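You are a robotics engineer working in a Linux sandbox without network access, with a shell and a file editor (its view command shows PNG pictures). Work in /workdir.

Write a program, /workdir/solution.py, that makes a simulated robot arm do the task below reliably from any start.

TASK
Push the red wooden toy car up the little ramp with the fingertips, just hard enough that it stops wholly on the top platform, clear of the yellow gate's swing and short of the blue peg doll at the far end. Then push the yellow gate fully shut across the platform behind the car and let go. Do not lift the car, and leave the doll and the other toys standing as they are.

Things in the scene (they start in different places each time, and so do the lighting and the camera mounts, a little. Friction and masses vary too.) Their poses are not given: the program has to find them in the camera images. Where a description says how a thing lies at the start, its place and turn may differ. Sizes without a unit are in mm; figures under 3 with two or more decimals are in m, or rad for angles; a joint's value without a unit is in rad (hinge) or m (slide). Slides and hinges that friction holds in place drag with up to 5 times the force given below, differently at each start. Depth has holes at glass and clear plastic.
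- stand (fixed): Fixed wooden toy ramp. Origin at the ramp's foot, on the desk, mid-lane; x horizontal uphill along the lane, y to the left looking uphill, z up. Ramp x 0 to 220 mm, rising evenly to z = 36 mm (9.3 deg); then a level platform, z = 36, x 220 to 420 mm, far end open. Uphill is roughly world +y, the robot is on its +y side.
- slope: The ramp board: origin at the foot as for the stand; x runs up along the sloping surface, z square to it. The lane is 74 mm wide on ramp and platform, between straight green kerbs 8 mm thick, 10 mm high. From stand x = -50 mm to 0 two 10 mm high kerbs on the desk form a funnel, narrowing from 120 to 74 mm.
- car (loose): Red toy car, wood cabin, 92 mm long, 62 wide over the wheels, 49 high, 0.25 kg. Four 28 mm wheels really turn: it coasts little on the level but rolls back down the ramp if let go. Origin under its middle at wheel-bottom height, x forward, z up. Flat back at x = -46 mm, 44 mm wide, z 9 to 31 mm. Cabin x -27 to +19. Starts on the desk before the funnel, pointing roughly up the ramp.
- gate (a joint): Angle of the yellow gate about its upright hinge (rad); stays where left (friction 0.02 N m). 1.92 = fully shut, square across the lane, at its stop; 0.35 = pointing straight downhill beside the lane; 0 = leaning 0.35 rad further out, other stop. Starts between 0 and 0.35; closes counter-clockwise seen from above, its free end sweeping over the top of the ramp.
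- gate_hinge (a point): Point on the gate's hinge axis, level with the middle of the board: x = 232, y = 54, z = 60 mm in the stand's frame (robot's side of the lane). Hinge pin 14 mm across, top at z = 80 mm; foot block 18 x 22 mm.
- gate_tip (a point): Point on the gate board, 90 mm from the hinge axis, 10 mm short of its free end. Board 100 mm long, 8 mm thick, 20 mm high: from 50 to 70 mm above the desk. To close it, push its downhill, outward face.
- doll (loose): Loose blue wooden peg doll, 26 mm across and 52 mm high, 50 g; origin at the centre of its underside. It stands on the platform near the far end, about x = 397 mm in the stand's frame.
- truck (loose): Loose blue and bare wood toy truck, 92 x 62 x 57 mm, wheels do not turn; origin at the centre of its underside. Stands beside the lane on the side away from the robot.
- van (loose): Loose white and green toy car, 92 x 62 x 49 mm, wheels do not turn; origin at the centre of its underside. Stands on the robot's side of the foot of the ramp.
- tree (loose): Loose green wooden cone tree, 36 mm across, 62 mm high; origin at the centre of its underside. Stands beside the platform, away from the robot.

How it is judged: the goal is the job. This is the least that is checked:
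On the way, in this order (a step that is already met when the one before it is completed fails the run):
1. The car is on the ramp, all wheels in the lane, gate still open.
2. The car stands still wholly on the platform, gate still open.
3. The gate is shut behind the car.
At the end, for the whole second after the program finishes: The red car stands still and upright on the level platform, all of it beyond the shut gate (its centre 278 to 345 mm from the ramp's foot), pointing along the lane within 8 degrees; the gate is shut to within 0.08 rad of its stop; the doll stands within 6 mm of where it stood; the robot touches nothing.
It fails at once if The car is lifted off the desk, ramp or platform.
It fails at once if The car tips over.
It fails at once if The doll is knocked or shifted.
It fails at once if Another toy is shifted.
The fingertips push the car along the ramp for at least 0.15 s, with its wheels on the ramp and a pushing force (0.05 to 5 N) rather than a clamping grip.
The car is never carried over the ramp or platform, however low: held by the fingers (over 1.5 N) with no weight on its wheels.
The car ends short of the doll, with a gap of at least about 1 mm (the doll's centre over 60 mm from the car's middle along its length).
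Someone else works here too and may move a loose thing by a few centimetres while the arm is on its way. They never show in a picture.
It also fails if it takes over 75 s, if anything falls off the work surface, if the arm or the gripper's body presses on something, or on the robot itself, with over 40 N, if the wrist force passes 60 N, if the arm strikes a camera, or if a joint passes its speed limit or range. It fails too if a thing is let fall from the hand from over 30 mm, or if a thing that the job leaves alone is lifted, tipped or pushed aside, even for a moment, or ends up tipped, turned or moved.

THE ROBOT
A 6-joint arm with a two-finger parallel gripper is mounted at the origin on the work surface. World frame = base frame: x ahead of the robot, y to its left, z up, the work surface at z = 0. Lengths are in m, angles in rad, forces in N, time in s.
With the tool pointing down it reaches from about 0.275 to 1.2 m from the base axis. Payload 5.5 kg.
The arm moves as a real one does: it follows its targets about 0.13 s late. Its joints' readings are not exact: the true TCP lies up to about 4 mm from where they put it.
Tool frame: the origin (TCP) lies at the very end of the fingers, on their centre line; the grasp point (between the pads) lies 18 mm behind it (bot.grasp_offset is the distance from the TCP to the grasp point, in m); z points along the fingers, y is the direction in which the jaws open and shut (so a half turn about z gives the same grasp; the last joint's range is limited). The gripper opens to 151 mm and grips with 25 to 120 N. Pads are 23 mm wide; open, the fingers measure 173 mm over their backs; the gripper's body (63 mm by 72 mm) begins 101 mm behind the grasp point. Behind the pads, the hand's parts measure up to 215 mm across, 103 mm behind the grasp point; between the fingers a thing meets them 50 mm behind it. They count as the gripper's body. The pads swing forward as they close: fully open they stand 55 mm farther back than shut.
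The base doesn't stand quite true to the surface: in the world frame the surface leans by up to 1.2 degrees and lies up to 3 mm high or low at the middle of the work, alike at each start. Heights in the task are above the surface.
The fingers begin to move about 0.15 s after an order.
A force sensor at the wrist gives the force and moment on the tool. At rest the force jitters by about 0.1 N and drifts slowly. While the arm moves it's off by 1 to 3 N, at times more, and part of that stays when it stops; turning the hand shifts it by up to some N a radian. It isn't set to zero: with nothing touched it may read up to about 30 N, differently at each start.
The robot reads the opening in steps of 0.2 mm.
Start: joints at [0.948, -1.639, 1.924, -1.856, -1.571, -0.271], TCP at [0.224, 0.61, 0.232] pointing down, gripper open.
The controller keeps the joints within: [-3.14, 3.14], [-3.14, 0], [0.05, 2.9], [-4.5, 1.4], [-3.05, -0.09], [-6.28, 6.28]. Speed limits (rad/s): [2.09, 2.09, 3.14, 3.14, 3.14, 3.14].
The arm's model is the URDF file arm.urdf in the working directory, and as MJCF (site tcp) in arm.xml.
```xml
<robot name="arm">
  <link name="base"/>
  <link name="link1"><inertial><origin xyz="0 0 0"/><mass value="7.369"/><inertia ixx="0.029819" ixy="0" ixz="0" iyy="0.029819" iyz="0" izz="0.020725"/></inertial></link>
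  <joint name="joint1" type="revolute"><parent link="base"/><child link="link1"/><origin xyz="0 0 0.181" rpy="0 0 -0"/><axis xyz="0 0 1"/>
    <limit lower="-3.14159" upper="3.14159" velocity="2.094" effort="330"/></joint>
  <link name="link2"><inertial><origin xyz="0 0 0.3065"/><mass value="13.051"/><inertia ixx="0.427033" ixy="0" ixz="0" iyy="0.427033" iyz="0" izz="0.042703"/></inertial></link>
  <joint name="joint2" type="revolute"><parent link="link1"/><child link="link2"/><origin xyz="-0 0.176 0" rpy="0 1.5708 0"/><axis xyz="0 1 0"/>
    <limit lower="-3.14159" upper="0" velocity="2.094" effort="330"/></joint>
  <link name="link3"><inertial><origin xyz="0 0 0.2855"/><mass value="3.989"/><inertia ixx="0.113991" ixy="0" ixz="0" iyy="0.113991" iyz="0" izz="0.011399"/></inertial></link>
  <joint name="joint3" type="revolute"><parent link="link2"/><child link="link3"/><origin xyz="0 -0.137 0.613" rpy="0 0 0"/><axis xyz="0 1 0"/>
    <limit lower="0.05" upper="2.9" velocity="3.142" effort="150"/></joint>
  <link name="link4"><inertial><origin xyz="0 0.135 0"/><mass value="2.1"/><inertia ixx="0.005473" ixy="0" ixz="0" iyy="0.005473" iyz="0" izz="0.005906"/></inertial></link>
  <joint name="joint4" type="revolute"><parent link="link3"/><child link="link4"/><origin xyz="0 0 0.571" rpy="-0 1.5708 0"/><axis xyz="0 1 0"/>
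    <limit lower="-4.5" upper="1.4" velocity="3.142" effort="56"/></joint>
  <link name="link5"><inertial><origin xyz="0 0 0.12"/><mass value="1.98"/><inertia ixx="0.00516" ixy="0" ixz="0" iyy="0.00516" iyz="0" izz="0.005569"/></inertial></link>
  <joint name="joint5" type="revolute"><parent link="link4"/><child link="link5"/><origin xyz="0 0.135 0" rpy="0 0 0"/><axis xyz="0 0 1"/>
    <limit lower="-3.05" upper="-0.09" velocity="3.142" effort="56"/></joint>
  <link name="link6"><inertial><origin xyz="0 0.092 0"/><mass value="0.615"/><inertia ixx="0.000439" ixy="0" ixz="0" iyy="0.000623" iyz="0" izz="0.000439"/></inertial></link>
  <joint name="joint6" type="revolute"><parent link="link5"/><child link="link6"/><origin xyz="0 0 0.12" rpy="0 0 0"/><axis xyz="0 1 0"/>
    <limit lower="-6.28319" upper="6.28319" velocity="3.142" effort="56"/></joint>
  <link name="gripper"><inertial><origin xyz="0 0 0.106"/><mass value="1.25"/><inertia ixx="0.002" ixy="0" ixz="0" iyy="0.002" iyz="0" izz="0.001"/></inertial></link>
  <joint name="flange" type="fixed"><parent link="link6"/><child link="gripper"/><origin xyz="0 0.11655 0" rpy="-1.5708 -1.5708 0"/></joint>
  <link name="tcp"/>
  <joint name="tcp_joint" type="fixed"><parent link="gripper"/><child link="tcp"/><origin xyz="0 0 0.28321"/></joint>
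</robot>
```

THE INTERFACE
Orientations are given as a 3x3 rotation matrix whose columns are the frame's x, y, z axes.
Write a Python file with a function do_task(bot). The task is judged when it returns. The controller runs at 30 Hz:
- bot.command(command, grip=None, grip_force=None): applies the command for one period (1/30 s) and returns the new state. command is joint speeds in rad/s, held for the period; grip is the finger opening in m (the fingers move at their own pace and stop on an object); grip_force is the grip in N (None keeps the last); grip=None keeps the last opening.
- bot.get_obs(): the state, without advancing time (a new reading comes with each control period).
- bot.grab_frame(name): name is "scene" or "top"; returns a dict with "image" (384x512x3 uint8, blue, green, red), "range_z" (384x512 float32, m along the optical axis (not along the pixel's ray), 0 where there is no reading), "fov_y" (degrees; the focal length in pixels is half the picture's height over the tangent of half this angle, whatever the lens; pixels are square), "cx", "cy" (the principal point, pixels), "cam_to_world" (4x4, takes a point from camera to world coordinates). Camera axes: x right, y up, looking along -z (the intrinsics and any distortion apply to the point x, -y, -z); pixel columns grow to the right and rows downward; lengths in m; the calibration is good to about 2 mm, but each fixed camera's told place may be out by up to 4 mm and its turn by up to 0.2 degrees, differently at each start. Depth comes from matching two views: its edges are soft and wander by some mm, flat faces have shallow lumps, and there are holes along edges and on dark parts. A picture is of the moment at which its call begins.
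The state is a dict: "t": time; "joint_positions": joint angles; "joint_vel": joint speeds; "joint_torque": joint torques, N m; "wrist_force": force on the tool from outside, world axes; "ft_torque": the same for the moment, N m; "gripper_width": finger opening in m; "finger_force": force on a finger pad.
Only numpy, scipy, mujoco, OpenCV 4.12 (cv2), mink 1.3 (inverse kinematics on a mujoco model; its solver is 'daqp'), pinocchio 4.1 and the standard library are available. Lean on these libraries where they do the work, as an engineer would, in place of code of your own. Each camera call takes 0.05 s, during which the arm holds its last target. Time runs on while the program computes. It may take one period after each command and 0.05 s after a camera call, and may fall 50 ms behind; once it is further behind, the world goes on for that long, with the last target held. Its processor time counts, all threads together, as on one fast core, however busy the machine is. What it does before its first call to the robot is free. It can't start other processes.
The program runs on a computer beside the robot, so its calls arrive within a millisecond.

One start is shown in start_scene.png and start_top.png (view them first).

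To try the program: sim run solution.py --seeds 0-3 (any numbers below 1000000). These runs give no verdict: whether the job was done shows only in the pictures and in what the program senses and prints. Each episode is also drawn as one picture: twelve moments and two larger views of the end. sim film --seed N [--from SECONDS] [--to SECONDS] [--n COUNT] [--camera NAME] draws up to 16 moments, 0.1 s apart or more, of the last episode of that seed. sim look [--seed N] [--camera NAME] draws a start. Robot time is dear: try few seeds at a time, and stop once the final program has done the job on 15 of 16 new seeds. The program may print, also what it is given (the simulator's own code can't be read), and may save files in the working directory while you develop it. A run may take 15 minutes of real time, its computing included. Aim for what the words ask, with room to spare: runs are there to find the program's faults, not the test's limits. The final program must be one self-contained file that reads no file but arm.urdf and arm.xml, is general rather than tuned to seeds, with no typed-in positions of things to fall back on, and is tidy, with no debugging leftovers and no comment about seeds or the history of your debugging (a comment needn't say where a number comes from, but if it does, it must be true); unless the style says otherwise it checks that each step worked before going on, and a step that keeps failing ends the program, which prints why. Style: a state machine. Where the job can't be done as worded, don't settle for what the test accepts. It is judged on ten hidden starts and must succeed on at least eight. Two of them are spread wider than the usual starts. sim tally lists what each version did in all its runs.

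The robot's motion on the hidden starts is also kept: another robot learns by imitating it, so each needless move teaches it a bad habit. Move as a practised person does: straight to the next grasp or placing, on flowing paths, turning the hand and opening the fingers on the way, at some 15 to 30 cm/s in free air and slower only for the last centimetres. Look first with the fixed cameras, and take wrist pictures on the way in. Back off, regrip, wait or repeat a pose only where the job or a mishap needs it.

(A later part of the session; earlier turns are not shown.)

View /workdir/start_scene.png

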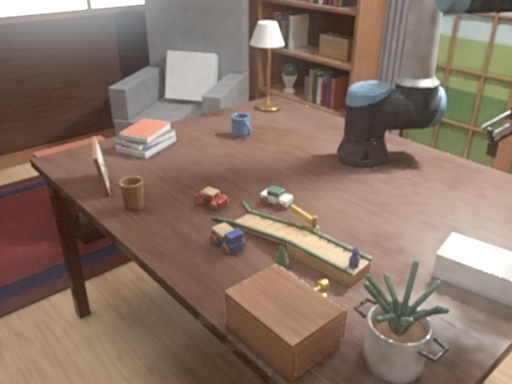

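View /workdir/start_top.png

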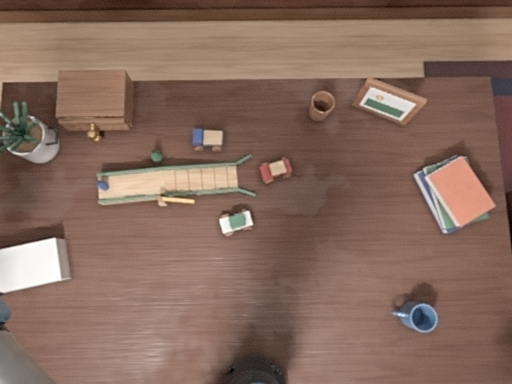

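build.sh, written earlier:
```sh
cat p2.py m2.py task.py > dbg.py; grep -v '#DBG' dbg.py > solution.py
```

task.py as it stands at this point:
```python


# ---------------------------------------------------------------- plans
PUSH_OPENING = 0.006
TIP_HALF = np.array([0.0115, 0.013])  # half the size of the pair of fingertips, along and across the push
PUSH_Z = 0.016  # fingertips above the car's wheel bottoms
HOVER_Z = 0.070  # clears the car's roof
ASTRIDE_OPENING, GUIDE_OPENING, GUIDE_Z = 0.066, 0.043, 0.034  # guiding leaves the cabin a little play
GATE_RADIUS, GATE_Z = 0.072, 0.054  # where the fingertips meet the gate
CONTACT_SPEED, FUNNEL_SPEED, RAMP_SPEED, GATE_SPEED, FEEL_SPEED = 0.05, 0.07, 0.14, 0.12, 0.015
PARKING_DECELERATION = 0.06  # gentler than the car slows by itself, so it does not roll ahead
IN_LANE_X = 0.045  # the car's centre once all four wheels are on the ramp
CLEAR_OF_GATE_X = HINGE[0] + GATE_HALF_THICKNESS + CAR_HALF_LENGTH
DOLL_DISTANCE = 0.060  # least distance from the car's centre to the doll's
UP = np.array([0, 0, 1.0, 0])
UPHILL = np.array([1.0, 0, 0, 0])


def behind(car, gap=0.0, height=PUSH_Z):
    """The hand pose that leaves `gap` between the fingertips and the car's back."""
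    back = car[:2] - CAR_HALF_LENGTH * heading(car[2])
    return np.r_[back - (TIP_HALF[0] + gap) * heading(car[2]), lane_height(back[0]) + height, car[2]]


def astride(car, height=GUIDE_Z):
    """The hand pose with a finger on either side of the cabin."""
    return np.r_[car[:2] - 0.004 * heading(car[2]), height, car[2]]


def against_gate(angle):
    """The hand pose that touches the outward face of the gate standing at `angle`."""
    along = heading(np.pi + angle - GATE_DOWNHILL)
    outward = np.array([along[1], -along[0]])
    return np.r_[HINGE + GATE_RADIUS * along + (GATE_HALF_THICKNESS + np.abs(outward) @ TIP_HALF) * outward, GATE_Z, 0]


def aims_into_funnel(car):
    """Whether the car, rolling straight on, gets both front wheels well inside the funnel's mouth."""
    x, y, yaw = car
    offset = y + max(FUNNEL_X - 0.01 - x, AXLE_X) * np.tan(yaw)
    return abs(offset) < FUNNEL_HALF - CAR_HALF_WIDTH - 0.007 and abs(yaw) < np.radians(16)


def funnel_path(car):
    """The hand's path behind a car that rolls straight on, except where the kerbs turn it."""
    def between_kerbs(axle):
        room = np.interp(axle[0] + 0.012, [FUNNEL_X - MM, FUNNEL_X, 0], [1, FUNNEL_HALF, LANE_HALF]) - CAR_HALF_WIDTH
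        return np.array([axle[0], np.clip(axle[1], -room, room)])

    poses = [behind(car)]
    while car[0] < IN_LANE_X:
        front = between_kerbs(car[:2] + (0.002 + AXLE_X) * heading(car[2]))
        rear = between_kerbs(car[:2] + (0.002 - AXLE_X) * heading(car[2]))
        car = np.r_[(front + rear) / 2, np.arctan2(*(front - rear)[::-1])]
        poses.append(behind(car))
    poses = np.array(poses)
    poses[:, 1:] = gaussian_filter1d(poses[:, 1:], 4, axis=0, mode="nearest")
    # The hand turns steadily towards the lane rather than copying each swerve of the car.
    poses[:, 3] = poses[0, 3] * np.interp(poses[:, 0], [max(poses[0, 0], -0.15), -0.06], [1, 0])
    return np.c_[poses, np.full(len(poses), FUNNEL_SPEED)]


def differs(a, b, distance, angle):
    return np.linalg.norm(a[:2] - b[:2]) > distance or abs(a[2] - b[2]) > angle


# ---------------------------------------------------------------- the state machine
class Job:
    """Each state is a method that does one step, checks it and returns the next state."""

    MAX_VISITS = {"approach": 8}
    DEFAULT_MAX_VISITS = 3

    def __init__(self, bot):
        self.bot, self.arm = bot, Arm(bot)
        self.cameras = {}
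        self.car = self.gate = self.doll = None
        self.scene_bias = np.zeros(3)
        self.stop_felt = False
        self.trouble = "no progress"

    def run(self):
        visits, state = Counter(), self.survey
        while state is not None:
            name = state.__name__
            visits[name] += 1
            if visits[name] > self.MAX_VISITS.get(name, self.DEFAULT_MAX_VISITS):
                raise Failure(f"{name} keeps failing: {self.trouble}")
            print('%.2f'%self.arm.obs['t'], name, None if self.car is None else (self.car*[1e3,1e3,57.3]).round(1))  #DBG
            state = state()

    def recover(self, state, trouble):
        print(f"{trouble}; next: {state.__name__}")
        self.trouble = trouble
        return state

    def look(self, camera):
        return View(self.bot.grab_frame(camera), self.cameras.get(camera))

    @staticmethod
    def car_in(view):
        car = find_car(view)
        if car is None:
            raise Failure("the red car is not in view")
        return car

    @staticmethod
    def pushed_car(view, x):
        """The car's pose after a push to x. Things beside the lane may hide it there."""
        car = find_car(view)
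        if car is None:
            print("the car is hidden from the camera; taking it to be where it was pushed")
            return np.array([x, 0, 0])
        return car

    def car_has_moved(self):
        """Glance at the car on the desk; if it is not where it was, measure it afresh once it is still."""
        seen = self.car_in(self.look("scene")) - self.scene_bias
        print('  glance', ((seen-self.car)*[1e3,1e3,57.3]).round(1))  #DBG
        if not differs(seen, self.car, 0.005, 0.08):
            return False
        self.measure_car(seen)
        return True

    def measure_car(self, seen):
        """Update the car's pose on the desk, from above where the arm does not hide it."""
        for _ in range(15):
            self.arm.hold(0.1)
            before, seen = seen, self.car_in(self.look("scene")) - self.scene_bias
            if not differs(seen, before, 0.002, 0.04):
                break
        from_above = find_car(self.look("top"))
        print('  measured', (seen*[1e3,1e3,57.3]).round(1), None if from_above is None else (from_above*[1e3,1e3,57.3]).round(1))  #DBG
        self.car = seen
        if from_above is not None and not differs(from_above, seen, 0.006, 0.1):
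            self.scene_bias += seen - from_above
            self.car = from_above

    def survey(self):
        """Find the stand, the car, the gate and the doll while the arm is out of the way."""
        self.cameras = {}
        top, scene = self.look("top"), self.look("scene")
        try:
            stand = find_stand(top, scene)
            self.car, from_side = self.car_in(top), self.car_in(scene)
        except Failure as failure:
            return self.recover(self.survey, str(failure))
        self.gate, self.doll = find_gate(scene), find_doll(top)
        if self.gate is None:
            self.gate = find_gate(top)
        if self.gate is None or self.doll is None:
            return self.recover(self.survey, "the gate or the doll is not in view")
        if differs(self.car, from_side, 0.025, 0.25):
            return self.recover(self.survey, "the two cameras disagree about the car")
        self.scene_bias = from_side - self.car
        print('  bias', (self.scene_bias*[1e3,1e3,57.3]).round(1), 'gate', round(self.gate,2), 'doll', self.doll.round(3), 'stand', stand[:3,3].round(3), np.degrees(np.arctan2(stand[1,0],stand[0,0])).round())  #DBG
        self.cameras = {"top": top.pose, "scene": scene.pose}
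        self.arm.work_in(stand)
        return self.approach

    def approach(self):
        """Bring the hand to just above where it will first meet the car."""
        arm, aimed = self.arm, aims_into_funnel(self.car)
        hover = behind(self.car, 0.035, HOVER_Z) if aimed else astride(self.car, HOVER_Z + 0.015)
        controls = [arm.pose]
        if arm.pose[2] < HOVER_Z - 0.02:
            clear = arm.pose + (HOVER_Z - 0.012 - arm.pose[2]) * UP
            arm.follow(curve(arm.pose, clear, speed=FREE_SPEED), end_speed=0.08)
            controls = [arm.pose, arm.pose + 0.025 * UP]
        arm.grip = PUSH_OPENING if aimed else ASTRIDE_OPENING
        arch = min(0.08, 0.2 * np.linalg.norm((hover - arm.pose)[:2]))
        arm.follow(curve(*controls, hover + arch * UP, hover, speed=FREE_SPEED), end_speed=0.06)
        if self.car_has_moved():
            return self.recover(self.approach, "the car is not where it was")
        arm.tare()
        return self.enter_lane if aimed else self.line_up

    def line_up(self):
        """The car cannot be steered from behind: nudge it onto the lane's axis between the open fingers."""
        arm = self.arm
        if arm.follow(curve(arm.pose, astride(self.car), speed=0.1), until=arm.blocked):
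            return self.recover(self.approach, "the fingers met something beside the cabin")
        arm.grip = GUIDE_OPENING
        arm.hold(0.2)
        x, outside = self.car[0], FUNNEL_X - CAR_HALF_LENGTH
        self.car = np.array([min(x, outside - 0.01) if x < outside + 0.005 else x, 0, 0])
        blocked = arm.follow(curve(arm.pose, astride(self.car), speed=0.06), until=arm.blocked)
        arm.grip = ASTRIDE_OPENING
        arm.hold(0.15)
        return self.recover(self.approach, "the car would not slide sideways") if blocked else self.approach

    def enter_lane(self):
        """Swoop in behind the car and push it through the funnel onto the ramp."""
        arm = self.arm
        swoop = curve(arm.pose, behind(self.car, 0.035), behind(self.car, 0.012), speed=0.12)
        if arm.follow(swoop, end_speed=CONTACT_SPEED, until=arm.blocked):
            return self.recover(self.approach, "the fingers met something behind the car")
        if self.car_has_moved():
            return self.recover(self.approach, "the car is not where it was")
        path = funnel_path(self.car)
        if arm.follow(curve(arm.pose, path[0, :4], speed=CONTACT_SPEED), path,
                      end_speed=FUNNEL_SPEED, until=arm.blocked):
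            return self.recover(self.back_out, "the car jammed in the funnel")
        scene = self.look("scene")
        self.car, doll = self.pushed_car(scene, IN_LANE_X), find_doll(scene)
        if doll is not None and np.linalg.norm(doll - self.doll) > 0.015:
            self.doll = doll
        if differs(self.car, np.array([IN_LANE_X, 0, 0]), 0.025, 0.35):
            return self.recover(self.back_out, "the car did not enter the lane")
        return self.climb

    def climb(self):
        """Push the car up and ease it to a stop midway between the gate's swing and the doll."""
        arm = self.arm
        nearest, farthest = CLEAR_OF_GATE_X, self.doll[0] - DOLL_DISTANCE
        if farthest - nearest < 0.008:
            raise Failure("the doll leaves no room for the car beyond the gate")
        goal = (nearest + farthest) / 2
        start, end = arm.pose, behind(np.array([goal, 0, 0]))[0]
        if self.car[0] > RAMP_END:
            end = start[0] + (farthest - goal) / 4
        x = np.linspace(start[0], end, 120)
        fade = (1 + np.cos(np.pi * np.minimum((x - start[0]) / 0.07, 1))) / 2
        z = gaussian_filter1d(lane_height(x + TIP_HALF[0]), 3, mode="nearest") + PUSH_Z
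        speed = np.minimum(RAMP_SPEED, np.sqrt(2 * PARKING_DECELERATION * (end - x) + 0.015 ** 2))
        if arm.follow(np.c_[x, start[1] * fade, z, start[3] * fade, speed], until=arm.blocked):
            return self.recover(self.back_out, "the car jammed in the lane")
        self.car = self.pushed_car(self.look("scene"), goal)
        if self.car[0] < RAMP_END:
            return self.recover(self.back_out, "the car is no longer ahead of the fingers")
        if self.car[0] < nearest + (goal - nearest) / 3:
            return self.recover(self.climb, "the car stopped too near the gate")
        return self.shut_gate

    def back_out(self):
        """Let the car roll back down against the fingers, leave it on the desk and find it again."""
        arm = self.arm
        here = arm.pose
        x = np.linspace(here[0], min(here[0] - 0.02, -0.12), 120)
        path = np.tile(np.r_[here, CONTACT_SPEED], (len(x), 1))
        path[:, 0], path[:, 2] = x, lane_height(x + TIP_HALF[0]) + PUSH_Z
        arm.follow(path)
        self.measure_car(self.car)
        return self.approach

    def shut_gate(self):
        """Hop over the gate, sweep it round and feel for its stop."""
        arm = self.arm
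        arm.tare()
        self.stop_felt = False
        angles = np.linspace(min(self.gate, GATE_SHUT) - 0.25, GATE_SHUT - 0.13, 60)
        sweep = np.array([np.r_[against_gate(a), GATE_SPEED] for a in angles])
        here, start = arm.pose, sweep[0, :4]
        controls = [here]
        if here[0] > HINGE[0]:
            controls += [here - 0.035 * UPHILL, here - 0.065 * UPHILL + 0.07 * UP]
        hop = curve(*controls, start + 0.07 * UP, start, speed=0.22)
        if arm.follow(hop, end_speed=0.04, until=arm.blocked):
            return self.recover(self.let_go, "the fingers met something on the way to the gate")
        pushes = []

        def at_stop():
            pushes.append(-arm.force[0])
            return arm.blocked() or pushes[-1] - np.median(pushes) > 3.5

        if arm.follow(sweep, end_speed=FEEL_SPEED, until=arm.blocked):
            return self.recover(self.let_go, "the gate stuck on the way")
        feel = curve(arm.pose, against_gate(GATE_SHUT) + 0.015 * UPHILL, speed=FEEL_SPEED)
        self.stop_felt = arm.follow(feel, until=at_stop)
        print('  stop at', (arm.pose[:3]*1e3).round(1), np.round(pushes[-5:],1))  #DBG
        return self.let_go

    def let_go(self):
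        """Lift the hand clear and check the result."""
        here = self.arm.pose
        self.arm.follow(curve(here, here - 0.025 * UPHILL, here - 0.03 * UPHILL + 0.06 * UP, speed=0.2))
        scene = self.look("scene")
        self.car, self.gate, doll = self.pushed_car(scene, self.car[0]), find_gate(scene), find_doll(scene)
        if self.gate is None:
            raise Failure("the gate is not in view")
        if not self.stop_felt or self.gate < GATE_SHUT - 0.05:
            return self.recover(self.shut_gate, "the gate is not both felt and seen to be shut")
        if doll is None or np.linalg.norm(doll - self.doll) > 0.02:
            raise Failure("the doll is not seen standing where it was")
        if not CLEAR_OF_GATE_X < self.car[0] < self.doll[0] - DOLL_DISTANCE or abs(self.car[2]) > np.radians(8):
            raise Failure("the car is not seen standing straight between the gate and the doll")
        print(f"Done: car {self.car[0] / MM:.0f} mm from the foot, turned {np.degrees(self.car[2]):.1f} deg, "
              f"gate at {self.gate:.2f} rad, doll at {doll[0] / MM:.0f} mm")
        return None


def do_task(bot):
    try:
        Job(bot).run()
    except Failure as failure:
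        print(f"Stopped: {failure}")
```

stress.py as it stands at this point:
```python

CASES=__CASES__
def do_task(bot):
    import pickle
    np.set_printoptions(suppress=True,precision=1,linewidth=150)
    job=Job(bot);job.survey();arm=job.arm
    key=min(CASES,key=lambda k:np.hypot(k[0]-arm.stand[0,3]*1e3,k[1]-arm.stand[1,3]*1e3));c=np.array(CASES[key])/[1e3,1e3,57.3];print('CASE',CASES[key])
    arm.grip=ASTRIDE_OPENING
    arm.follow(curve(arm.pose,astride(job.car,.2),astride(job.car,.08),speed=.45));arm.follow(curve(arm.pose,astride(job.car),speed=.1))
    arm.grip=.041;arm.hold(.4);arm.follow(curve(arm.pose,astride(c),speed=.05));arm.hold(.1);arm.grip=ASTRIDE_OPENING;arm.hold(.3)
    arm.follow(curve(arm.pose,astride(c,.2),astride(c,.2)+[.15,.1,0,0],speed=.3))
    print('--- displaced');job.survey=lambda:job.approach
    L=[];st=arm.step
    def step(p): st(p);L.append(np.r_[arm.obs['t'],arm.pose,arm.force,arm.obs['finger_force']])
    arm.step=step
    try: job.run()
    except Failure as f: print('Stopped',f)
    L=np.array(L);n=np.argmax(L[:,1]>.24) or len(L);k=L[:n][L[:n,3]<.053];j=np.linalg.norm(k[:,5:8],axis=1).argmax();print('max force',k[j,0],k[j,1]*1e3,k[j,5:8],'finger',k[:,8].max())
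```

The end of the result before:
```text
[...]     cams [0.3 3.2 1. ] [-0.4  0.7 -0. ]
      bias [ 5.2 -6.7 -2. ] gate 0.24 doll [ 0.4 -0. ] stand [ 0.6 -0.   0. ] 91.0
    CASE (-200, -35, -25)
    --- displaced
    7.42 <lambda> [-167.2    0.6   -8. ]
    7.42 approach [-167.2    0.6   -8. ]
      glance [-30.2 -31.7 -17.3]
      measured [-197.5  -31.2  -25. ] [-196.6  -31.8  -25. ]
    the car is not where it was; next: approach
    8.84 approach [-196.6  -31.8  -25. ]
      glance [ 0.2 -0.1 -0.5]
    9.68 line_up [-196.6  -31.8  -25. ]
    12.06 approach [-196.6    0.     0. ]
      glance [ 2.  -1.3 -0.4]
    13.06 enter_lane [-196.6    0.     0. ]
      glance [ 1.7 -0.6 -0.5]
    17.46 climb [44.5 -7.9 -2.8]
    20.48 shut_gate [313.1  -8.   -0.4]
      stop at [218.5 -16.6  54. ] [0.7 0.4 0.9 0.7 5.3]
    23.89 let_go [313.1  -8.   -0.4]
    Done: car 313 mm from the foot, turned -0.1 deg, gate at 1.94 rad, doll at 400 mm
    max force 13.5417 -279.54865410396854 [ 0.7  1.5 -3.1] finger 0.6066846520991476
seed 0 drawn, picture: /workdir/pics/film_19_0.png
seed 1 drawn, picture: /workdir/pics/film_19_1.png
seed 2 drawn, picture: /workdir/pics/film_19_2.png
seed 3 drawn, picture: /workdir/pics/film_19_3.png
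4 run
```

```bash
cd /workdir; python3 - <<'E'
s=open('task.py').read()
def R(a,b):
    global s
    assert s.count(a)==1,a
    s=s.replace(a,b)
R('''        if self.car_has_moved():
            return self.recover(self.approach, "the car is not where it was")
        arm.tare()''','''        expected = self.car
        if self.car_has_moved() and (differs(self.car, expected, 0.010, 0.12) or aims_into_funnel(self.car) != aimed):
            return self.recover(self.approach, "the car is not where it was")
        arm.tare()''')
open('task.py','w').write(s)
s=open('stress.py').read()
R("    print('--- displaced')","""    if CASES[key][1]==36:
        global aims_into_funnel
        real=aims_into_funnel;aims_into_funnel=lambda car: real(car) or 'where' in job.trouble and not flag or job.trouble=='no progress'
        flag=[];bo=job.back_out
        def back_out(): flag.append(1);return bo()
        job.back_out=back_out
    print('--- displaced')""")
open('stress.py','w').write(s)
E
sh build.sh
(cat dbg.py; sed 's/__CASES__/{(570,-17):(-110,9,12),(571,-33):(-150,-42,15),(549,-82):(-105,29,-14),(576,-38):(-130,36,0)}/' stress.py) > s1.py; sim run s1.py --seeds 0-3 | grep -v -e score -e cams
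```

```text
seed 0: ran (20.01 s, 0.16 s of it while the program computed)
  peaks (forces smoothed over 0.04 s; joint_speed as a share of its limit): {'wrist_N': 11.22, 'joint_speed': 0.51}
  printed:
      bias [ 4.9 -5.1 -2.2] gate 0.04 doll [0.4 0. ] stand [ 0.6 -0.   0. ] 76.0
    CASE (-110, 9, 12)
    --- displaced
    6.33 <lambda> [-119.6   15.     5.6]
    6.33 approach [-119.6   15.     5.6]
      glance [ 6.2 -2.2  5.2]
      measured [-113.2   12.9   10.4] [-112.6   12.4   10.1]
    7.94 enter_lane [-112.6   12.4   10.1]
      glance [-0.6  0.7  0.3]
    11.39 climb [49.3  0.9 -4.9]
    14.38 shut_gate [313.1  -8.1  -0.4]
      stop at [218.6 -16.6  54. ] [ 0.5  0.2  0.1 -0.2  5.7]
    17.93 let_go [313.1  -8.1  -0.4]
    Done: car 313 mm from the foot, turned -0.8 deg, gate at 1.95 rad, doll at 398 mm
    max force 11.6417 13.564824270492688 [-2.6 -0.6  2.8] finger 0.5281834558263654
seed 1: ran (21.67 s, 0.14 s of it while the program computed)
  peaks (forces smoothed over 0.04 s; joint_speed as a share of its limit): {'wrist_N': 10.52, 'joint_speed': 0.48}
  printed:
      bias [-2.  -3.5 -1.7] gate 0.22 doll [ 0.4 -0. ] stand [ 0.6 -0.   0. ] 101.0
    CASE (-150, -42, 15)
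    --- displaced
    7.28 <lambda> [-149.9   -0.9   -1.8]
    7.28 approach [-149.9   -0.9   -1.8]
      glance [ -0.3 -41.7  15.1]
      measured [-150.3  -42.3   13. ] [-149.8  -42.3   13.9]
    the car is not where it was; next: approach
    8.82 approach [-149.8  -42.3   13.9]
      glance [ 0.1 -0.2  0.2]
    9.62 enter_lane [-149.8  -42.3   13.9]
      glance [ 0.5  0.4 -0.9]
    13.56 climb [51.3  3.   0.7]
    16.54 shut_gate [315.6   5.   -1.7]
      stop at [212.9 -15.9  54. ] [1.3 1.  1.5 1.6 6.6]
    19.59 let_go [315.6   5.   -1.7]
    Done: car 317 mm from the foot, turned -1.1 deg, gate at 1.95 rad, doll at 402 mm
    max force 13.8083 13.427906194872858 [-2.6  0.4 -0.8] finger 0.8988872968620853
seed 2: ran (20.69 s, 0.16 s of it while the program computed)
  peaks (forces smoothed over 0.04 s; joint_speed as a share of its limit): {'wrist_N': 12.07, 'joint_speed': 0.55}
  printed:
      bias [ 7.6 -4.  -2.5] gate 0.24 doll [0.4 0. ] stand [ 0.5 -0.1  0. ] 78.0
    CASE (-105, 29, -14)
    --- displaced
    6.83 <lambda> [-133.5    9.   -10.2]
    6.83 approach [-133.5    9.   -10.2]
      glance [27.5 22.4 -3.9]
      measured [-106.2   31.4  -14.2] [-105.2   30.7  -14. ]
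    the car is not where it was; next: approach
    8.47 approach [-105.2   30.7  -14. ]
      glance [ 0.1 -0.1  0.2]
    9.07 enter_lane [-105.2   30.7  -14. ]
      glance [-0.1 -0.2  0.8]
    12.38 climb [54.1 -6.8 -3.3]
    15.36 shut_gate [315.7  -9.1   0.1]
      stop at [216.  -16.3  54. ] [1.  0.8 1.5 2.2 8.2]
    18.61 let_go [315.7  -9.1   0.1]
    Done: car 315 mm from the foot, turned 0.9 deg, gate at 1.95 rad, doll at 396 mm
    max force 12.625 13.485219555266152 [-3.3 -1.2  1.2] finger 0.6132490507297916
seed 3: ran (26.22 s, 0.16 s of it while the program computed)
  peaks (forces smoothed over 0.04 s; joint_speed as a share of its limit): {'wrist_N': 17.16, 'joint_speed': 0.5}
  printed:
      bias [ 5.2 -6.7 -2. ] gate 0.24 doll [ 0.4 -0. ] stand [ 0.6 -0.   0. ] 91.0
    CASE (-130, 36, 0)
    --- displaced
    7.22 <lambda> [-167.2    0.6   -8. ]
    7.22 approach [-167.2    0.6   -8. ]
      glance [36.9 35.4  8.8]
      measured [-131.2   37.5    0.2] [-130.2   37.2   -1.1]
    the car is not where it was; next: approach
    8.94 approach [-130.2   37.2   -1.1]
      glance [ 0.6 -0.7  0.1]
    9.57 enter_lane [-130.2   37.2   -1.1]
      glance [ 0.7 -0.4 -0.1]
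    the car jammed in the funnel; next: back_out
    12.04 back_out [-130.2   37.2   -1.1]
      measured [-36.7  51.4  20. ] [-31.3  47.9  26. ]
    13.09 approach [-36.7  51.4  20. ]
      glance [ 0.2 -0.8  1.3]
    14.36 line_up [-36.7  51.4  20. ]
    the car would not slide sideways; next: approach
    16.18 approach [-36.7   0.    0. ]
      glance [ 7.8 32.8 18.2]
      measured [-28.9  32.8  18.3] [-25.3  29.2  21.7]
    the car is not where it was; next: approach
    17.36 approach [-25.3  29.2  21.7]
      glance [-0.5 -0.1  2.1]
    18.32 line_up [-25.3  29.2  21.7]
    the car would not slide sideways; next: approach
    19.98 approach [-25.3   0.    0. ]
      glance [12.9 21.6 22.4]
      measured [-12.7  22.   21.9] [-10.2  21.3  21.6]
    the car is not where it was; next: approach
    21.16 approach [-10.2  21.3  21.6]
      glance [ 0.3 -0.1  1.1]
    22.12 line_up [-10.2  21.3  21.6]
    the car would not slide sideways; next: approach
    23.64 approach [-10.2   0.    0. ]
      glance [ 5.7 18.1 29.2]
      measured [-4.6 18.1 28.8] [-4.9 20.2 32.6]
    the car is not where it was; next: approach
    Stopped approach keeps failing: the car is not where it was
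    max force 23.6417 -14.049511616044335 [-2.4 13.2 12.3] finger 8.956310581415892
seed 0 drawn, picture: /workdir/pics/film_23_0.png
seed 1 drawn, picture: /workdir/pics/film_23_1.png
seed 2 drawn, picture: /workdir/pics/film_23_2.png
seed 3 drawn, picture: /workdir/pics/film_23_3.png
4 run
```

```bash
cd /workdir; sim film --seed 1 --from 10.6 --to 13.4 --n 6 --camera scene; python3 - <<'E'
s=open('task.py').read()
def R(a,b):
    global s
    assert s.count(a)==1,a
    s=s.replace(a,b)
R('''    offset = y + max(FUNNEL_X - 0.01 - x, AXLE_X) * np.tan(yaw)
    return abs(offset) < FUNNEL_HALF - CAR_HALF_WIDTH - 0.007 and abs(yaw) < np.radians(16)
''','''    run_up = max(FUNNEL_X - 0.01 - x, AXLE_X)
    margin = 0.005 + 0.03 * run_up
    return abs(y + run_up * np.tan(yaw)) < FUNNEL_HALF - CAR_HALF_WIDTH - margin and abs(yaw) < np.radians(16)


def side_room(x):
    """How far off the lane's axis an axle at x can be before one of its wheels meets a kerb."""
    return np.interp(x + 0.012, [FUNNEL_X, 0], [FUNNEL_HALF, LANE_HALF], left=np.inf) - CAR_HALF_WIDTH
''')
R('''        room = np.interp(axle[0] + 0.012, [FUNNEL_X - MM, FUNNEL_X, 0], [1, FUNNEL_HALF, LANE_HALF]) - CAR_HALF_WIDTH
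''','''        room = side_room(axle[0])
''')
R('''        arm = self.arm
        if arm.follow(curve(arm.pose, astride''','''        arm = self.arm
        front = self.car[:2] + AXLE_X * heading(self.car[2])
        if front[0] > FUNNEL_X and abs(front[1]) > side_room(front[0]) + 0.012:
            raise Failure("the car has a wheel over a kerb and cannot be freed without lifting it")
        if arm.follow(curve(arm.pose, astride''')
s=s.replace("a wheel over a kerb and cannot be freed without lifting it","a wheel over a kerb, so it cannot be slid into the lane")
open('task.py','w').write(s)
E
sh build.sh
cat dbg.py - > s2.py <<'E'

def do_task(bot):
    job=Job(bot);arm=job.arm;real=arm.blocked;fired=set()
    def blocked():
        p=arm.pose
        for k,c in(('ramp',.08<p[0]<.1 and p[2]<.04),('gate',.17<p[0]<.19 and abs(p[1])<.01 and abs(p[2]-GATE_Z)<1e-4)):
            if c and k not in fired: fired.add(k);return True
        return real()
    arm.blocked=blocked
    job.run()
E
sim run s2.py --seeds 6-7 | grep -v -e cams
```

```text
picture: /workdir/pics/part_0_1.png
seed 6: ran (25.76 s, 0.16 s of it while the program computed)
  peaks (forces smoothed over 0.04 s; joint_speed as a share of its limit): {'wrist_N': 11.24, 'joint_speed': 0.31}
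  printed:
    0.00 survey None
    gate score 0.079 0.043 0.2
    doll score 0.112
      bias [ 4.9 -6.7 -4.7] gate 0.16 doll [ 0.4   -0.005] stand [ 0.681 -0.156  0.004] 86.0
    0.00 approach [-106.9    7.6   -2.7]
      glance [ 0.1  0.  -0.1]
    4.49 enter_lane [-106.9    7.6   -2.7]
      glance [-0.  -0.8  1.2]
    doll score 0.048
    7.62 climb [50.8 -8.9 -4.7]
    the car jammed in the lane; next: back_out
    8.38 back_out [50.8 -8.9 -4.7]
      measured [-30.9  -2.2   5.3] [-28.6  -2.    0.7]
    12.79 approach [-28.6  -2.    0.7]
      glance [ 0.8  0.4 -1.1]
    13.56 enter_lane [-28.6  -2.    0.7]
      glance [ 0.6 -0.3  0.2]
    doll score 0.047
    15.56 climb [48.7 -8.7 -3.7]
    18.57 shut_gate [313.   -6.8  -3.9]
    the gate stuck on the way; next: let_go
    20.73 let_go [313.   -6.8  -3.9]
    gate score 0.106 0.061 1.25
    doll score 0.078
    the gate is not both felt and seen to be shut; next: shut_gate
    21.46 shut_gate [313.1  -6.7  -2. ]
      stop at [218.5 -16.6  54. ] [2.  1.6 2.3 3.9 8.5]
    23.68 let_go [313.1  -6.7  -2. ]
    gate score 0.1 0.035 1.94
    doll score 0.081
    Done: car 313 mm from the foot, turned -1.4 deg, gate at 1.92 rad, doll at 392 mm
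seed 7: ran (28.44 s, 0.16 s of it while the program computed)
  peaks (forces smoothed over 0.04 s; joint_speed as a share of its limit): {'wrist_N': 13.69, 'joint_speed': 0.38}
  printed:
    0.00 survey None
    gate score 0.102 0.052 0.02
    doll score 0.15
      bias [ 8.2 -8.1 -0.4] gate 0.0 doll [0.4   0.001] stand [0.452 0.044 0.001] 82.0
    0.00 approach [-152.1   14.9    6.9]
      glance [-0.1 -0.2  0.1]
    3.39 line_up [-152.1   14.9    6.9]
    4.94 approach [-152.1    0.     0. ]
      glance [-0.6  8.1 -1.2]
      measured [-152.4    7.9   -1.1] [-152.4    6.9   -0.5]
    6.09 enter_lane [-152.4    6.9   -0.5]
      glance [-0.4  0.4  0.5]
    doll score 0.151
    10.01 climb [50.2 -2.3 -0.3]
    the car jammed in the lane; next: back_out
    10.76 back_out [50.2 -2.3 -0.3]
      measured [-31.6  -3.3   2.3] [-26.   -4.2   3.4]
    15.18 approach [-26.   -4.2   3.4]
      glance [ 0.5 -0.2 -0.3]
    16.04 enter_lane [-26.   -4.2   3.4]
      glance [ 0.1 -0.3  0.4]
    doll score 0.151
    18.07 climb [51.6 -6.7 -0.8]
    21.09 shut_gate [313.   -3.3  -0.4]
    the gate stuck on the way; next: let_go
    23.34 let_go [313.   -3.3  -0.4]
    gate score 0.119 0.075 1.25
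    doll score 0.174
    the gate is not both felt and seen to be shut; next: shut_gate
    24.07 shut_gate [313.4  -4.1   0.6]
      stop at [219.5 -16.7  54. ] [0.2 0.4 0.6 2.7 7.5]
    26.36 let_go [313.4  -4.1   0.6]
    gate score 0.117 0.036 2.0
    doll score 0.179
    Done: car 313 mm from the foot, turned 0.2 deg, gate at 1.97 rad, doll at 400 mm
seed 6 drawn, picture: /workdir/pics/film_25_6.png
seed 7 drawn, picture: /workdir/pics/film_25_7.png
2 run
```

View /workdir/pics/part_0_1.png

```bash
cd /workdir; sh build.sh; grep -n 'print\|DBG\|seed' solution.py; sed -n '/- motion/,$p' solution.py
```

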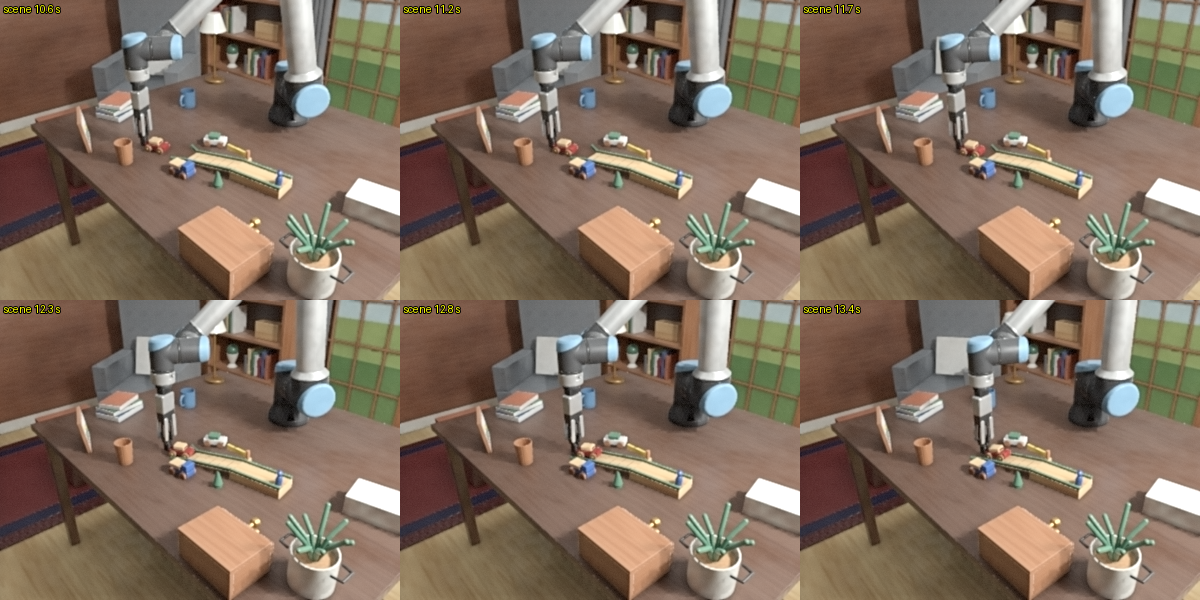

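```text
519:        print(f"{trouble}; next: {state.__name__}")
538:            print("the car is hidden from the camera; taking it to be where it was pushed")
713:        print(f"Done: car {self.car[0] / MM:.0f} mm from the foot, turned {np.degrees(self.car[2]):.1f} deg, "
722:        print(f"Stopped: {failure}")
# ---------------------------------------------------------------- motion
PERIOD = 1 / 30
FREE_SPEED, ACCELERATION = 0.28, 0.6
TURN_RADIUS = 0.15  # a turn of the hand counts as this much travel per radian
BLOCKED_FORCE = 9.0


def curve(*controls, speed):
    """Path rows (x, y, z, yaw, speed limit) on a Bezier curve through hand poses (x, y, z, yaw)."""
    u = np.linspace(0, 1, 60)
    poses = BPoly(np.array(controls, float)[:, None], [0, 1])(u)
    return np.c_[poses, np.full(len(u), speed)]


class Arm:
    """Moves the downward-pointing hand along paths given in the stand's frame."""

    def __init__(self, bot):
        self.bot = bot
        model = mujoco.MjModel.from_xml_path("arm.xml")
        self.target = mink.Configuration(model)
        self.task = mink.FrameTask("tcp", "site", position_cost=1.0, orientation_cost=0.5)
        self.limits = [mink.ConfigurationLimit(model),
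                       mink.VelocityLimit(model, {model.joint(i).name: 1.6 for i in range(model.njnt)})]
        self.obs = bot.get_obs()
        self.target.update(self.obs["joint_positions"])
        self.stand, self.tool = np.eye(4), np.diag([1.0, -1, -1, 1])
        self.zero_force = self.obs["wrist_force"]
        self.speed, self.grip = 0.0, None

    def work_in(self, stand):
        """Adopt the stand's frame, and of the hand's two equivalent headings the one nearer to uphill."""
        self.stand = stand
        if abs(self.pose[3]) > np.pi / 2:
            self.tool = self.tool @ pose_matrix(0, 0, np.pi)

    def _hand(self, configuration):
        tcp = configuration.get_transform_frame_to_world("tcp", "site").as_matrix()
        m = np.linalg.inv(self.stand) @ tcp @ self.tool
        return np.r_[m[:3, 3], np.arctan2(m[1, 0], m[0, 0])]

    @property
    def pose(self):
        """The commanded (x, y, z, yaw) of the fingertips."""
        return self._hand(self.target)

    @property
    def force(self):
        return (self.obs["wrist_force"] - self.zero_force) @ self.stand[:3, :3]

    def tare(self):
        self.zero_force = self.obs["wrist_force"]

    def blocked(self):
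        return np.linalg.norm(self.force) > BLOCKED_FORCE

    def step(self, pose):
        x, y, z, yaw = pose
        self.task.set_target(mink.SE3.from_matrix(self.stand @ pose_matrix(x, y, yaw, z) @ self.tool))
        speeds = mink.solve_ik(self.target, [self.task], PERIOD, "daqp", damping=1e-8, limits=self.limits)
        self.target.integrate_inplace(speeds, PERIOD)
        self.obs = self.bot.command(speeds, grip=self.grip, grip_force=25)

    def hold(self, seconds):
        self.speed, pose = 0.0, self.pose
        for _ in range(round(seconds / PERIOD)):
            self.step(pose)

    def follow(self, *pieces, end_speed=0.0, until=None):
        """Run along the joined pieces of path. Returns True if `until` cut the move short."""
        path = np.vstack(pieces)
        metric = (1, 1, 1, TURN_RADIUS)
        path = path[np.r_[True, np.linalg.norm(np.diff(path[:, :4] * metric, axis=0), axis=1) > 1e-5]]
        if len(path) < 2:
            return False
        moves = np.diff(path[:, :4] * metric, axis=0)
        gaps = np.linalg.norm(moves, axis=1)
        marks = np.r_[0, np.cumsum(gaps)]
        bend = np.linalg.norm(np.diff(moves / gaps[:, None], axis=0), axis=1) / gaps[1:]
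        limit = path[:, 4].copy()
        limit[1:-1] = np.minimum(limit[1:-1], np.maximum(np.sqrt(ACCELERATION / (bend + 1e-6)), 0.04))
        limit[-1] = end_speed
        for i in reversed(range(len(gaps))):
            limit[i] = min(limit[i], np.sqrt(limit[i + 1] ** 2 + 2 * ACCELERATION * gaps[i]))
        done = 0.0
        while done < marks[-1] - end_speed * PERIOD / 2:
            allowed = np.sqrt(np.interp(done + self.speed * PERIOD / 2, marks, limit ** 2))
            self.speed = max(min(self.speed + ACCELERATION * PERIOD, allowed), 0.005)
            done += self.speed * PERIOD
            self.step(np.array([np.interp(done, marks, column) for column in path[:, :4].T]))
            if until is not None and until():
                self.speed = 0.0
                return True
        return False


# ---------------------------------------------------------------- plans
PUSH_OPENING = 0.006
TIP_HALF = np.array([0.0115, 0.013])  # half the size of the pair of fingertips, along and across the push
PUSH_Z = 0.016  # fingertips above the car's wheel bottoms
HOVER_Z = 0.070  # clears the car's roof
ASTRIDE_OPENING, GUIDE_OPENING, GUIDE_Z = 0.066, 0.043, 0.034  # guiding leaves the cabin a little play
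GATE_RADIUS, GATE_Z = 0.072, 0.054  # where the fingertips meet the gate
CONTACT_SPEED, FUNNEL_SPEED, RAMP_SPEED, GATE_SPEED, FEEL_SPEED = 0.05, 0.07, 0.14, 0.12, 0.015
PARKING_DECELERATION = 0.06  # gentler than the car slows by itself, so it does not roll ahead
IN_LANE_X = 0.045  # the car's centre once all four wheels are on the ramp
CLEAR_OF_GATE_X = HINGE[0] + GATE_HALF_THICKNESS + CAR_HALF_LENGTH
DOLL_DISTANCE = 0.060  # least distance from the car's centre to the doll's
UP = np.array([0, 0, 1.0, 0])
UPHILL = np.array([1.0, 0, 0, 0])


def behind(car, gap=0.0, height=PUSH_Z):
    """The hand pose that leaves `gap` between the fingertips and the car's back."""
    back = car[:2] - CAR_HALF_LENGTH * heading(car[2])
    return np.r_[back - (TIP_HALF[0] + gap) * heading(car[2]), lane_height(back[0]) + height, car[2]]


def astride(car, height=GUIDE_Z):
    """The hand pose with a finger on either side of the cabin."""
    return np.r_[car[:2] - 0.004 * heading(car[2]), height, car[2]]


def against_gate(angle):
    """The hand pose that touches the outward face of the gate standing at `angle`."""
    along = heading(np.pi + angle - GATE_DOWNHILL)
    outward = np.array([along[1], -along[0]])
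    return np.r_[HINGE + GATE_RADIUS * along + (GATE_HALF_THICKNESS + np.abs(outward) @ TIP_HALF) * outward, GATE_Z, 0]


def aims_into_funnel(car):
    """Whether the car, rolling straight on, gets both front wheels well inside the funnel's mouth."""
    x, y, yaw = car
    run_up = max(FUNNEL_X - 0.01 - x, AXLE_X)
    margin = 0.005 + 0.03 * run_up
    return abs(y + run_up * np.tan(yaw)) < FUNNEL_HALF - CAR_HALF_WIDTH - margin and abs(yaw) < np.radians(16)


def side_room(x):
    """How far off the lane's axis an axle at x can be before one of its wheels meets a kerb."""
    return np.interp(x + 0.012, [FUNNEL_X, 0], [FUNNEL_HALF, LANE_HALF], left=np.inf) - CAR_HALF_WIDTH


def funnel_path(car):
    """The hand's path behind a car that rolls straight on, except where the kerbs turn it."""
    def between_kerbs(axle):
        room = side_room(axle[0])
        return np.array([axle[0], np.clip(axle[1], -room, room)])

    poses = [behind(car)]
    while car[0] < IN_LANE_X:
        front = between_kerbs(car[:2] + (0.002 + AXLE_X) * heading(car[2]))
        rear = between_kerbs(car[:2] + (0.002 - AXLE_X) * heading(car[2]))
        car = np.r_[(front + rear) / 2, np.arctan2(*(front - rear)[::-1])]
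        poses.append(behind(car))
    poses = np.array(poses)
    poses[:, 1:] = gaussian_filter1d(poses[:, 1:], 4, axis=0, mode="nearest")
    # The hand turns steadily towards the lane rather than copying each swerve of the car.
    poses[:, 3] = poses[0, 3] * np.interp(poses[:, 0], [max(poses[0, 0], -0.15), -0.06], [1, 0])
    return np.c_[poses, np.full(len(poses), FUNNEL_SPEED)]


def differs(a, b, distance, angle):
    return np.linalg.norm(a[:2] - b[:2]) > distance or abs(a[2] - b[2]) > angle


# ---------------------------------------------------------------- the state machine
class Job:
    """Each state is a method that does one step, checks it and returns the next state."""

    MAX_VISITS = {"approach": 8}
    DEFAULT_MAX_VISITS = 3

    def __init__(self, bot):
        self.bot, self.arm = bot, Arm(bot)
        self.cameras = {}
        self.car = self.gate = self.doll = None
        self.scene_bias = np.zeros(3)
        self.stop_felt = False
        self.trouble = "no progress"

    def run(self):
        visits, state = Counter(), self.survey
        while state is not None:
            name = state.__name__
            visits[name] += 1
            if visits[name] > self.MAX_VISITS.get(name, self.DEFAULT_MAX_VISITS):
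                raise Failure(f"{name} keeps failing: {self.trouble}")
            state = state()

    def recover(self, state, trouble):
        print(f"{trouble}; next: {state.__name__}")
        self.trouble = trouble
        return state

    def look(self, camera):
        return View(self.bot.grab_frame(camera), self.cameras.get(camera))

    @staticmethod
    def car_in(view):
        car = find_car(view)
        if car is None:
            raise Failure("the red car is not in view")
        return car

    @staticmethod
    def pushed_car(view, x):
        """The car's pose after a push to x. Things beside the lane may hide it there."""
        car = find_car(view)
        if car is None:
            print("the car is hidden from the camera; taking it to be where it was pushed")
            return np.array([x, 0, 0])
        return car

    def car_has_moved(self):
        """Glance at the car on the desk; if it is not where it was, measure it afresh once it is still."""
        seen = self.car_in(self.look("scene")) - self.scene_bias
        if not differs(seen, self.car, 0.005, 0.08):
            return False
        self.measure_car(seen)
        return True

    def measure_car(self, seen):
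        """Update the car's pose on the desk, from above where the arm does not hide it."""
        for _ in range(15):
            self.arm.hold(0.1)
            before, seen = seen, self.car_in(self.look("scene")) - self.scene_bias
            if not differs(seen, before, 0.002, 0.04):
                break
        from_above = find_car(self.look("top"))
        self.car = seen
        if from_above is not None and not differs(from_above, seen, 0.006, 0.1):
            self.scene_bias += seen - from_above
            self.car = from_above

    def survey(self):
        """Find the stand, the car, the gate and the doll while the arm is out of the way."""
        self.cameras = {}
        top, scene = self.look("top"), self.look("scene")
        try:
            stand = find_stand(top, scene)
            self.car, from_side = self.car_in(top), self.car_in(scene)
        except Failure as failure:
            return self.recover(self.survey, str(failure))
        self.gate, self.doll = find_gate(scene), find_doll(top)
        if self.gate is None:
            self.gate = find_gate(top)
        if self.gate is None or self.doll is None:
            return self.recover(self.survey, "the gate or the doll is not in view")
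        if differs(self.car, from_side, 0.025, 0.25):
            return self.recover(self.survey, "the two cameras disagree about the car")
        self.scene_bias = from_side - self.car
        self.cameras = {"top": top.pose, "scene": scene.pose}
        self.arm.work_in(stand)
        return self.approach

    def approach(self):
        """Bring the hand to just above where it will first meet the car."""
        arm, aimed = self.arm, aims_into_funnel(self.car)
        hover = behind(self.car, 0.035, HOVER_Z) if aimed else astride(self.car, HOVER_Z + 0.015)
        controls = [arm.pose]
        if arm.pose[2] < HOVER_Z - 0.02:
            clear = arm.pose + (HOVER_Z - 0.012 - arm.pose[2]) * UP
            arm.follow(curve(arm.pose, clear, speed=FREE_SPEED), end_speed=0.08)
            controls = [arm.pose, arm.pose + 0.025 * UP]
        arm.grip = PUSH_OPENING if aimed else ASTRIDE_OPENING
        arch = min(0.08, 0.2 * np.linalg.norm((hover - arm.pose)[:2]))
        arm.follow(curve(*controls, hover + arch * UP, hover, speed=FREE_SPEED), end_speed=0.06)
        expected = self.car
        if self.car_has_moved() and (differs(self.car, expected, 0.010, 0.12) or aims_into_funnel(self.car) != aimed):
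            return self.recover(self.approach, "the car is not where it was")
        arm.tare()
        return self.enter_lane if aimed else self.line_up

    def line_up(self):
        """The car cannot be steered from behind: nudge it onto the lane's axis between the open fingers."""
        arm = self.arm
        front = self.car[:2] + AXLE_X * heading(self.car[2])
        if front[0] > FUNNEL_X and abs(front[1]) > side_room(front[0]) + 0.012:
            raise Failure("the car has a wheel over a kerb, so it cannot be slid into the lane")
        if arm.follow(curve(arm.pose, astride(self.car), speed=0.1), until=arm.blocked):
            return self.recover(self.approach, "the fingers met something beside the cabin")
        arm.grip = GUIDE_OPENING
        arm.hold(0.2)
        x, outside = self.car[0], FUNNEL_X - CAR_HALF_LENGTH
        self.car = np.array([min(x, outside - 0.01) if x < outside + 0.005 else x, 0, 0])
        blocked = arm.follow(curve(arm.pose, astride(self.car), speed=0.06), until=arm.blocked)
        arm.grip = ASTRIDE_OPENING
        arm.hold(0.15)
        return self.recover(self.approach, "the car would not slide sideways") if blocked else self.approach

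    def enter_lane(self):
        """Swoop in behind the car and push it through the funnel onto the ramp."""
        arm = self.arm
        swoop = curve(arm.pose, behind(self.car, 0.035), behind(self.car, 0.012), speed=0.12)
        if arm.follow(swoop, end_speed=CONTACT_SPEED, until=arm.blocked):
            return self.recover(self.approach, "the fingers met something behind the car")
        if self.car_has_moved():
            return self.recover(self.approach, "the car is not where it was")
        path = funnel_path(self.car)
        if arm.follow(curve(arm.pose, path[0, :4], speed=CONTACT_SPEED), path,
                      end_speed=FUNNEL_SPEED, until=arm.blocked):
            return self.recover(self.back_out, "the car jammed in the funnel")
        scene = self.look("scene")
        self.car, doll = self.pushed_car(scene, IN_LANE_X), find_doll(scene)
        if doll is not None and np.linalg.norm(doll - self.doll) > 0.015:
            self.doll = doll
        if differs(self.car, np.array([IN_LANE_X, 0, 0]), 0.025, 0.35):
            return self.recover(self.back_out, "the car did not enter the lane")
        return self.climb

    def climb(self):
        """Push the car up and ease it to a stop midway between the gate's swing and the doll."""
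        arm = self.arm
        nearest, farthest = CLEAR_OF_GATE_X, self.doll[0] - DOLL_DISTANCE
        if farthest - nearest < 0.008:
            raise Failure("the doll leaves no room for the car beyond the gate")
        goal = (nearest + farthest) / 2
        start, end = arm.pose, behind(np.array([goal, 0, 0]))[0]
        if self.car[0] > RAMP_END:
            end = start[0] + (farthest - goal) / 4
        x = np.linspace(start[0], end, 120)
        fade = (1 + np.cos(np.pi * np.minimum((x - start[0]) / 0.07, 1))) / 2
        z = gaussian_filter1d(lane_height(x + TIP_HALF[0]), 3, mode="nearest") + PUSH_Z
        speed = np.minimum(RAMP_SPEED, np.sqrt(2 * PARKING_DECELERATION * (end - x) + 0.015 ** 2))
        if arm.follow(np.c_[x, start[1] * fade, z, start[3] * fade, speed], until=arm.blocked):
            return self.recover(self.back_out, "the car jammed in the lane")
        self.car = self.pushed_car(self.look("scene"), goal)
        if self.car[0] < RAMP_END:
            return self.recover(self.back_out, "the car is no longer ahead of the fingers")
        if self.car[0] < nearest + (goal - nearest) / 3:
            return self.recover(self.climb, "the car stopped too near the gate")
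        return self.shut_gate

    def back_out(self):
        """Let the car roll back down against the fingers, leave it on the desk and find it again."""
        arm = self.arm
        here = arm.pose
        x = np.linspace(here[0], min(here[0] - 0.02, -0.12), 120)
        path = np.tile(np.r_[here, CONTACT_SPEED], (len(x), 1))
        path[:, 0], path[:, 2] = x, lane_height(x + TIP_HALF[0]) + PUSH_Z
        arm.follow(path)
        self.measure_car(self.car)
        return self.approach

    def shut_gate(self):
        """Hop over the gate, sweep it round and feel for its stop."""
        arm = self.arm
        arm.tare()
        self.stop_felt = False
        angles = np.linspace(min(self.gate, GATE_SHUT) - 0.25, GATE_SHUT - 0.13, 60)
        sweep = np.array([np.r_[against_gate(a), GATE_SPEED] for a in angles])
        here, start = arm.pose, sweep[0, :4]
        controls = [here]
        if here[0] > HINGE[0]:
            controls += [here - 0.035 * UPHILL, here - 0.065 * UPHILL + 0.07 * UP]
        hop = curve(*controls, start + 0.07 * UP, start, speed=0.22)
        if arm.follow(hop, end_speed=0.04, until=arm.blocked):
            return self.recover(self.let_go, "the fingers met something on the way to the gate")
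        pushes = []

        def at_stop():
            pushes.append(-arm.force[0])
            return arm.blocked() or pushes[-1] - np.median(pushes) > 3.5

        if arm.follow(sweep, end_speed=FEEL_SPEED, until=arm.blocked):
            return self.recover(self.let_go, "the gate stuck on the way")
        feel = curve(arm.pose, against_gate(GATE_SHUT) + 0.015 * UPHILL, speed=FEEL_SPEED)
        self.stop_felt = arm.follow(feel, until=at_stop)
        return self.let_go

    def let_go(self):
        """Lift the hand clear and check the result."""
        here = self.arm.pose
        self.arm.follow(curve(here, here - 0.025 * UPHILL, here - 0.03 * UPHILL + 0.06 * UP, speed=0.2))
        scene = self.look("scene")
        self.car, self.gate, doll = self.pushed_car(scene, self.car[0]), find_gate(scene), find_doll(scene)
        if self.gate is None:
            raise Failure("the gate is not in view")
        if not self.stop_felt or self.gate < GATE_SHUT - 0.05:
            return self.recover(self.shut_gate, "the gate is not both felt and seen to be shut")
        if doll is None or np.linalg.norm(doll - self.doll) > 0.02:
            raise Failure("the doll is not seen standing where it was")
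        if not CLEAR_OF_GATE_X < self.car[0] < self.doll[0] - DOLL_DISTANCE or abs(self.car[2]) > np.radians(8):
            raise Failure("the car is not seen standing straight between the gate and the doll")
        print(f"Done: car {self.car[0] / MM:.0f} mm from the foot, turned {np.degrees(self.car[2]):.1f} deg, "
              f"gate at {self.gate:.2f} rad, doll at {doll[0] / MM:.0f} mm")
        return None


def do_task(bot):
    try:
        Job(bot).run()
    except Failure as failure:
        print(f"Stopped: {failure}")
```

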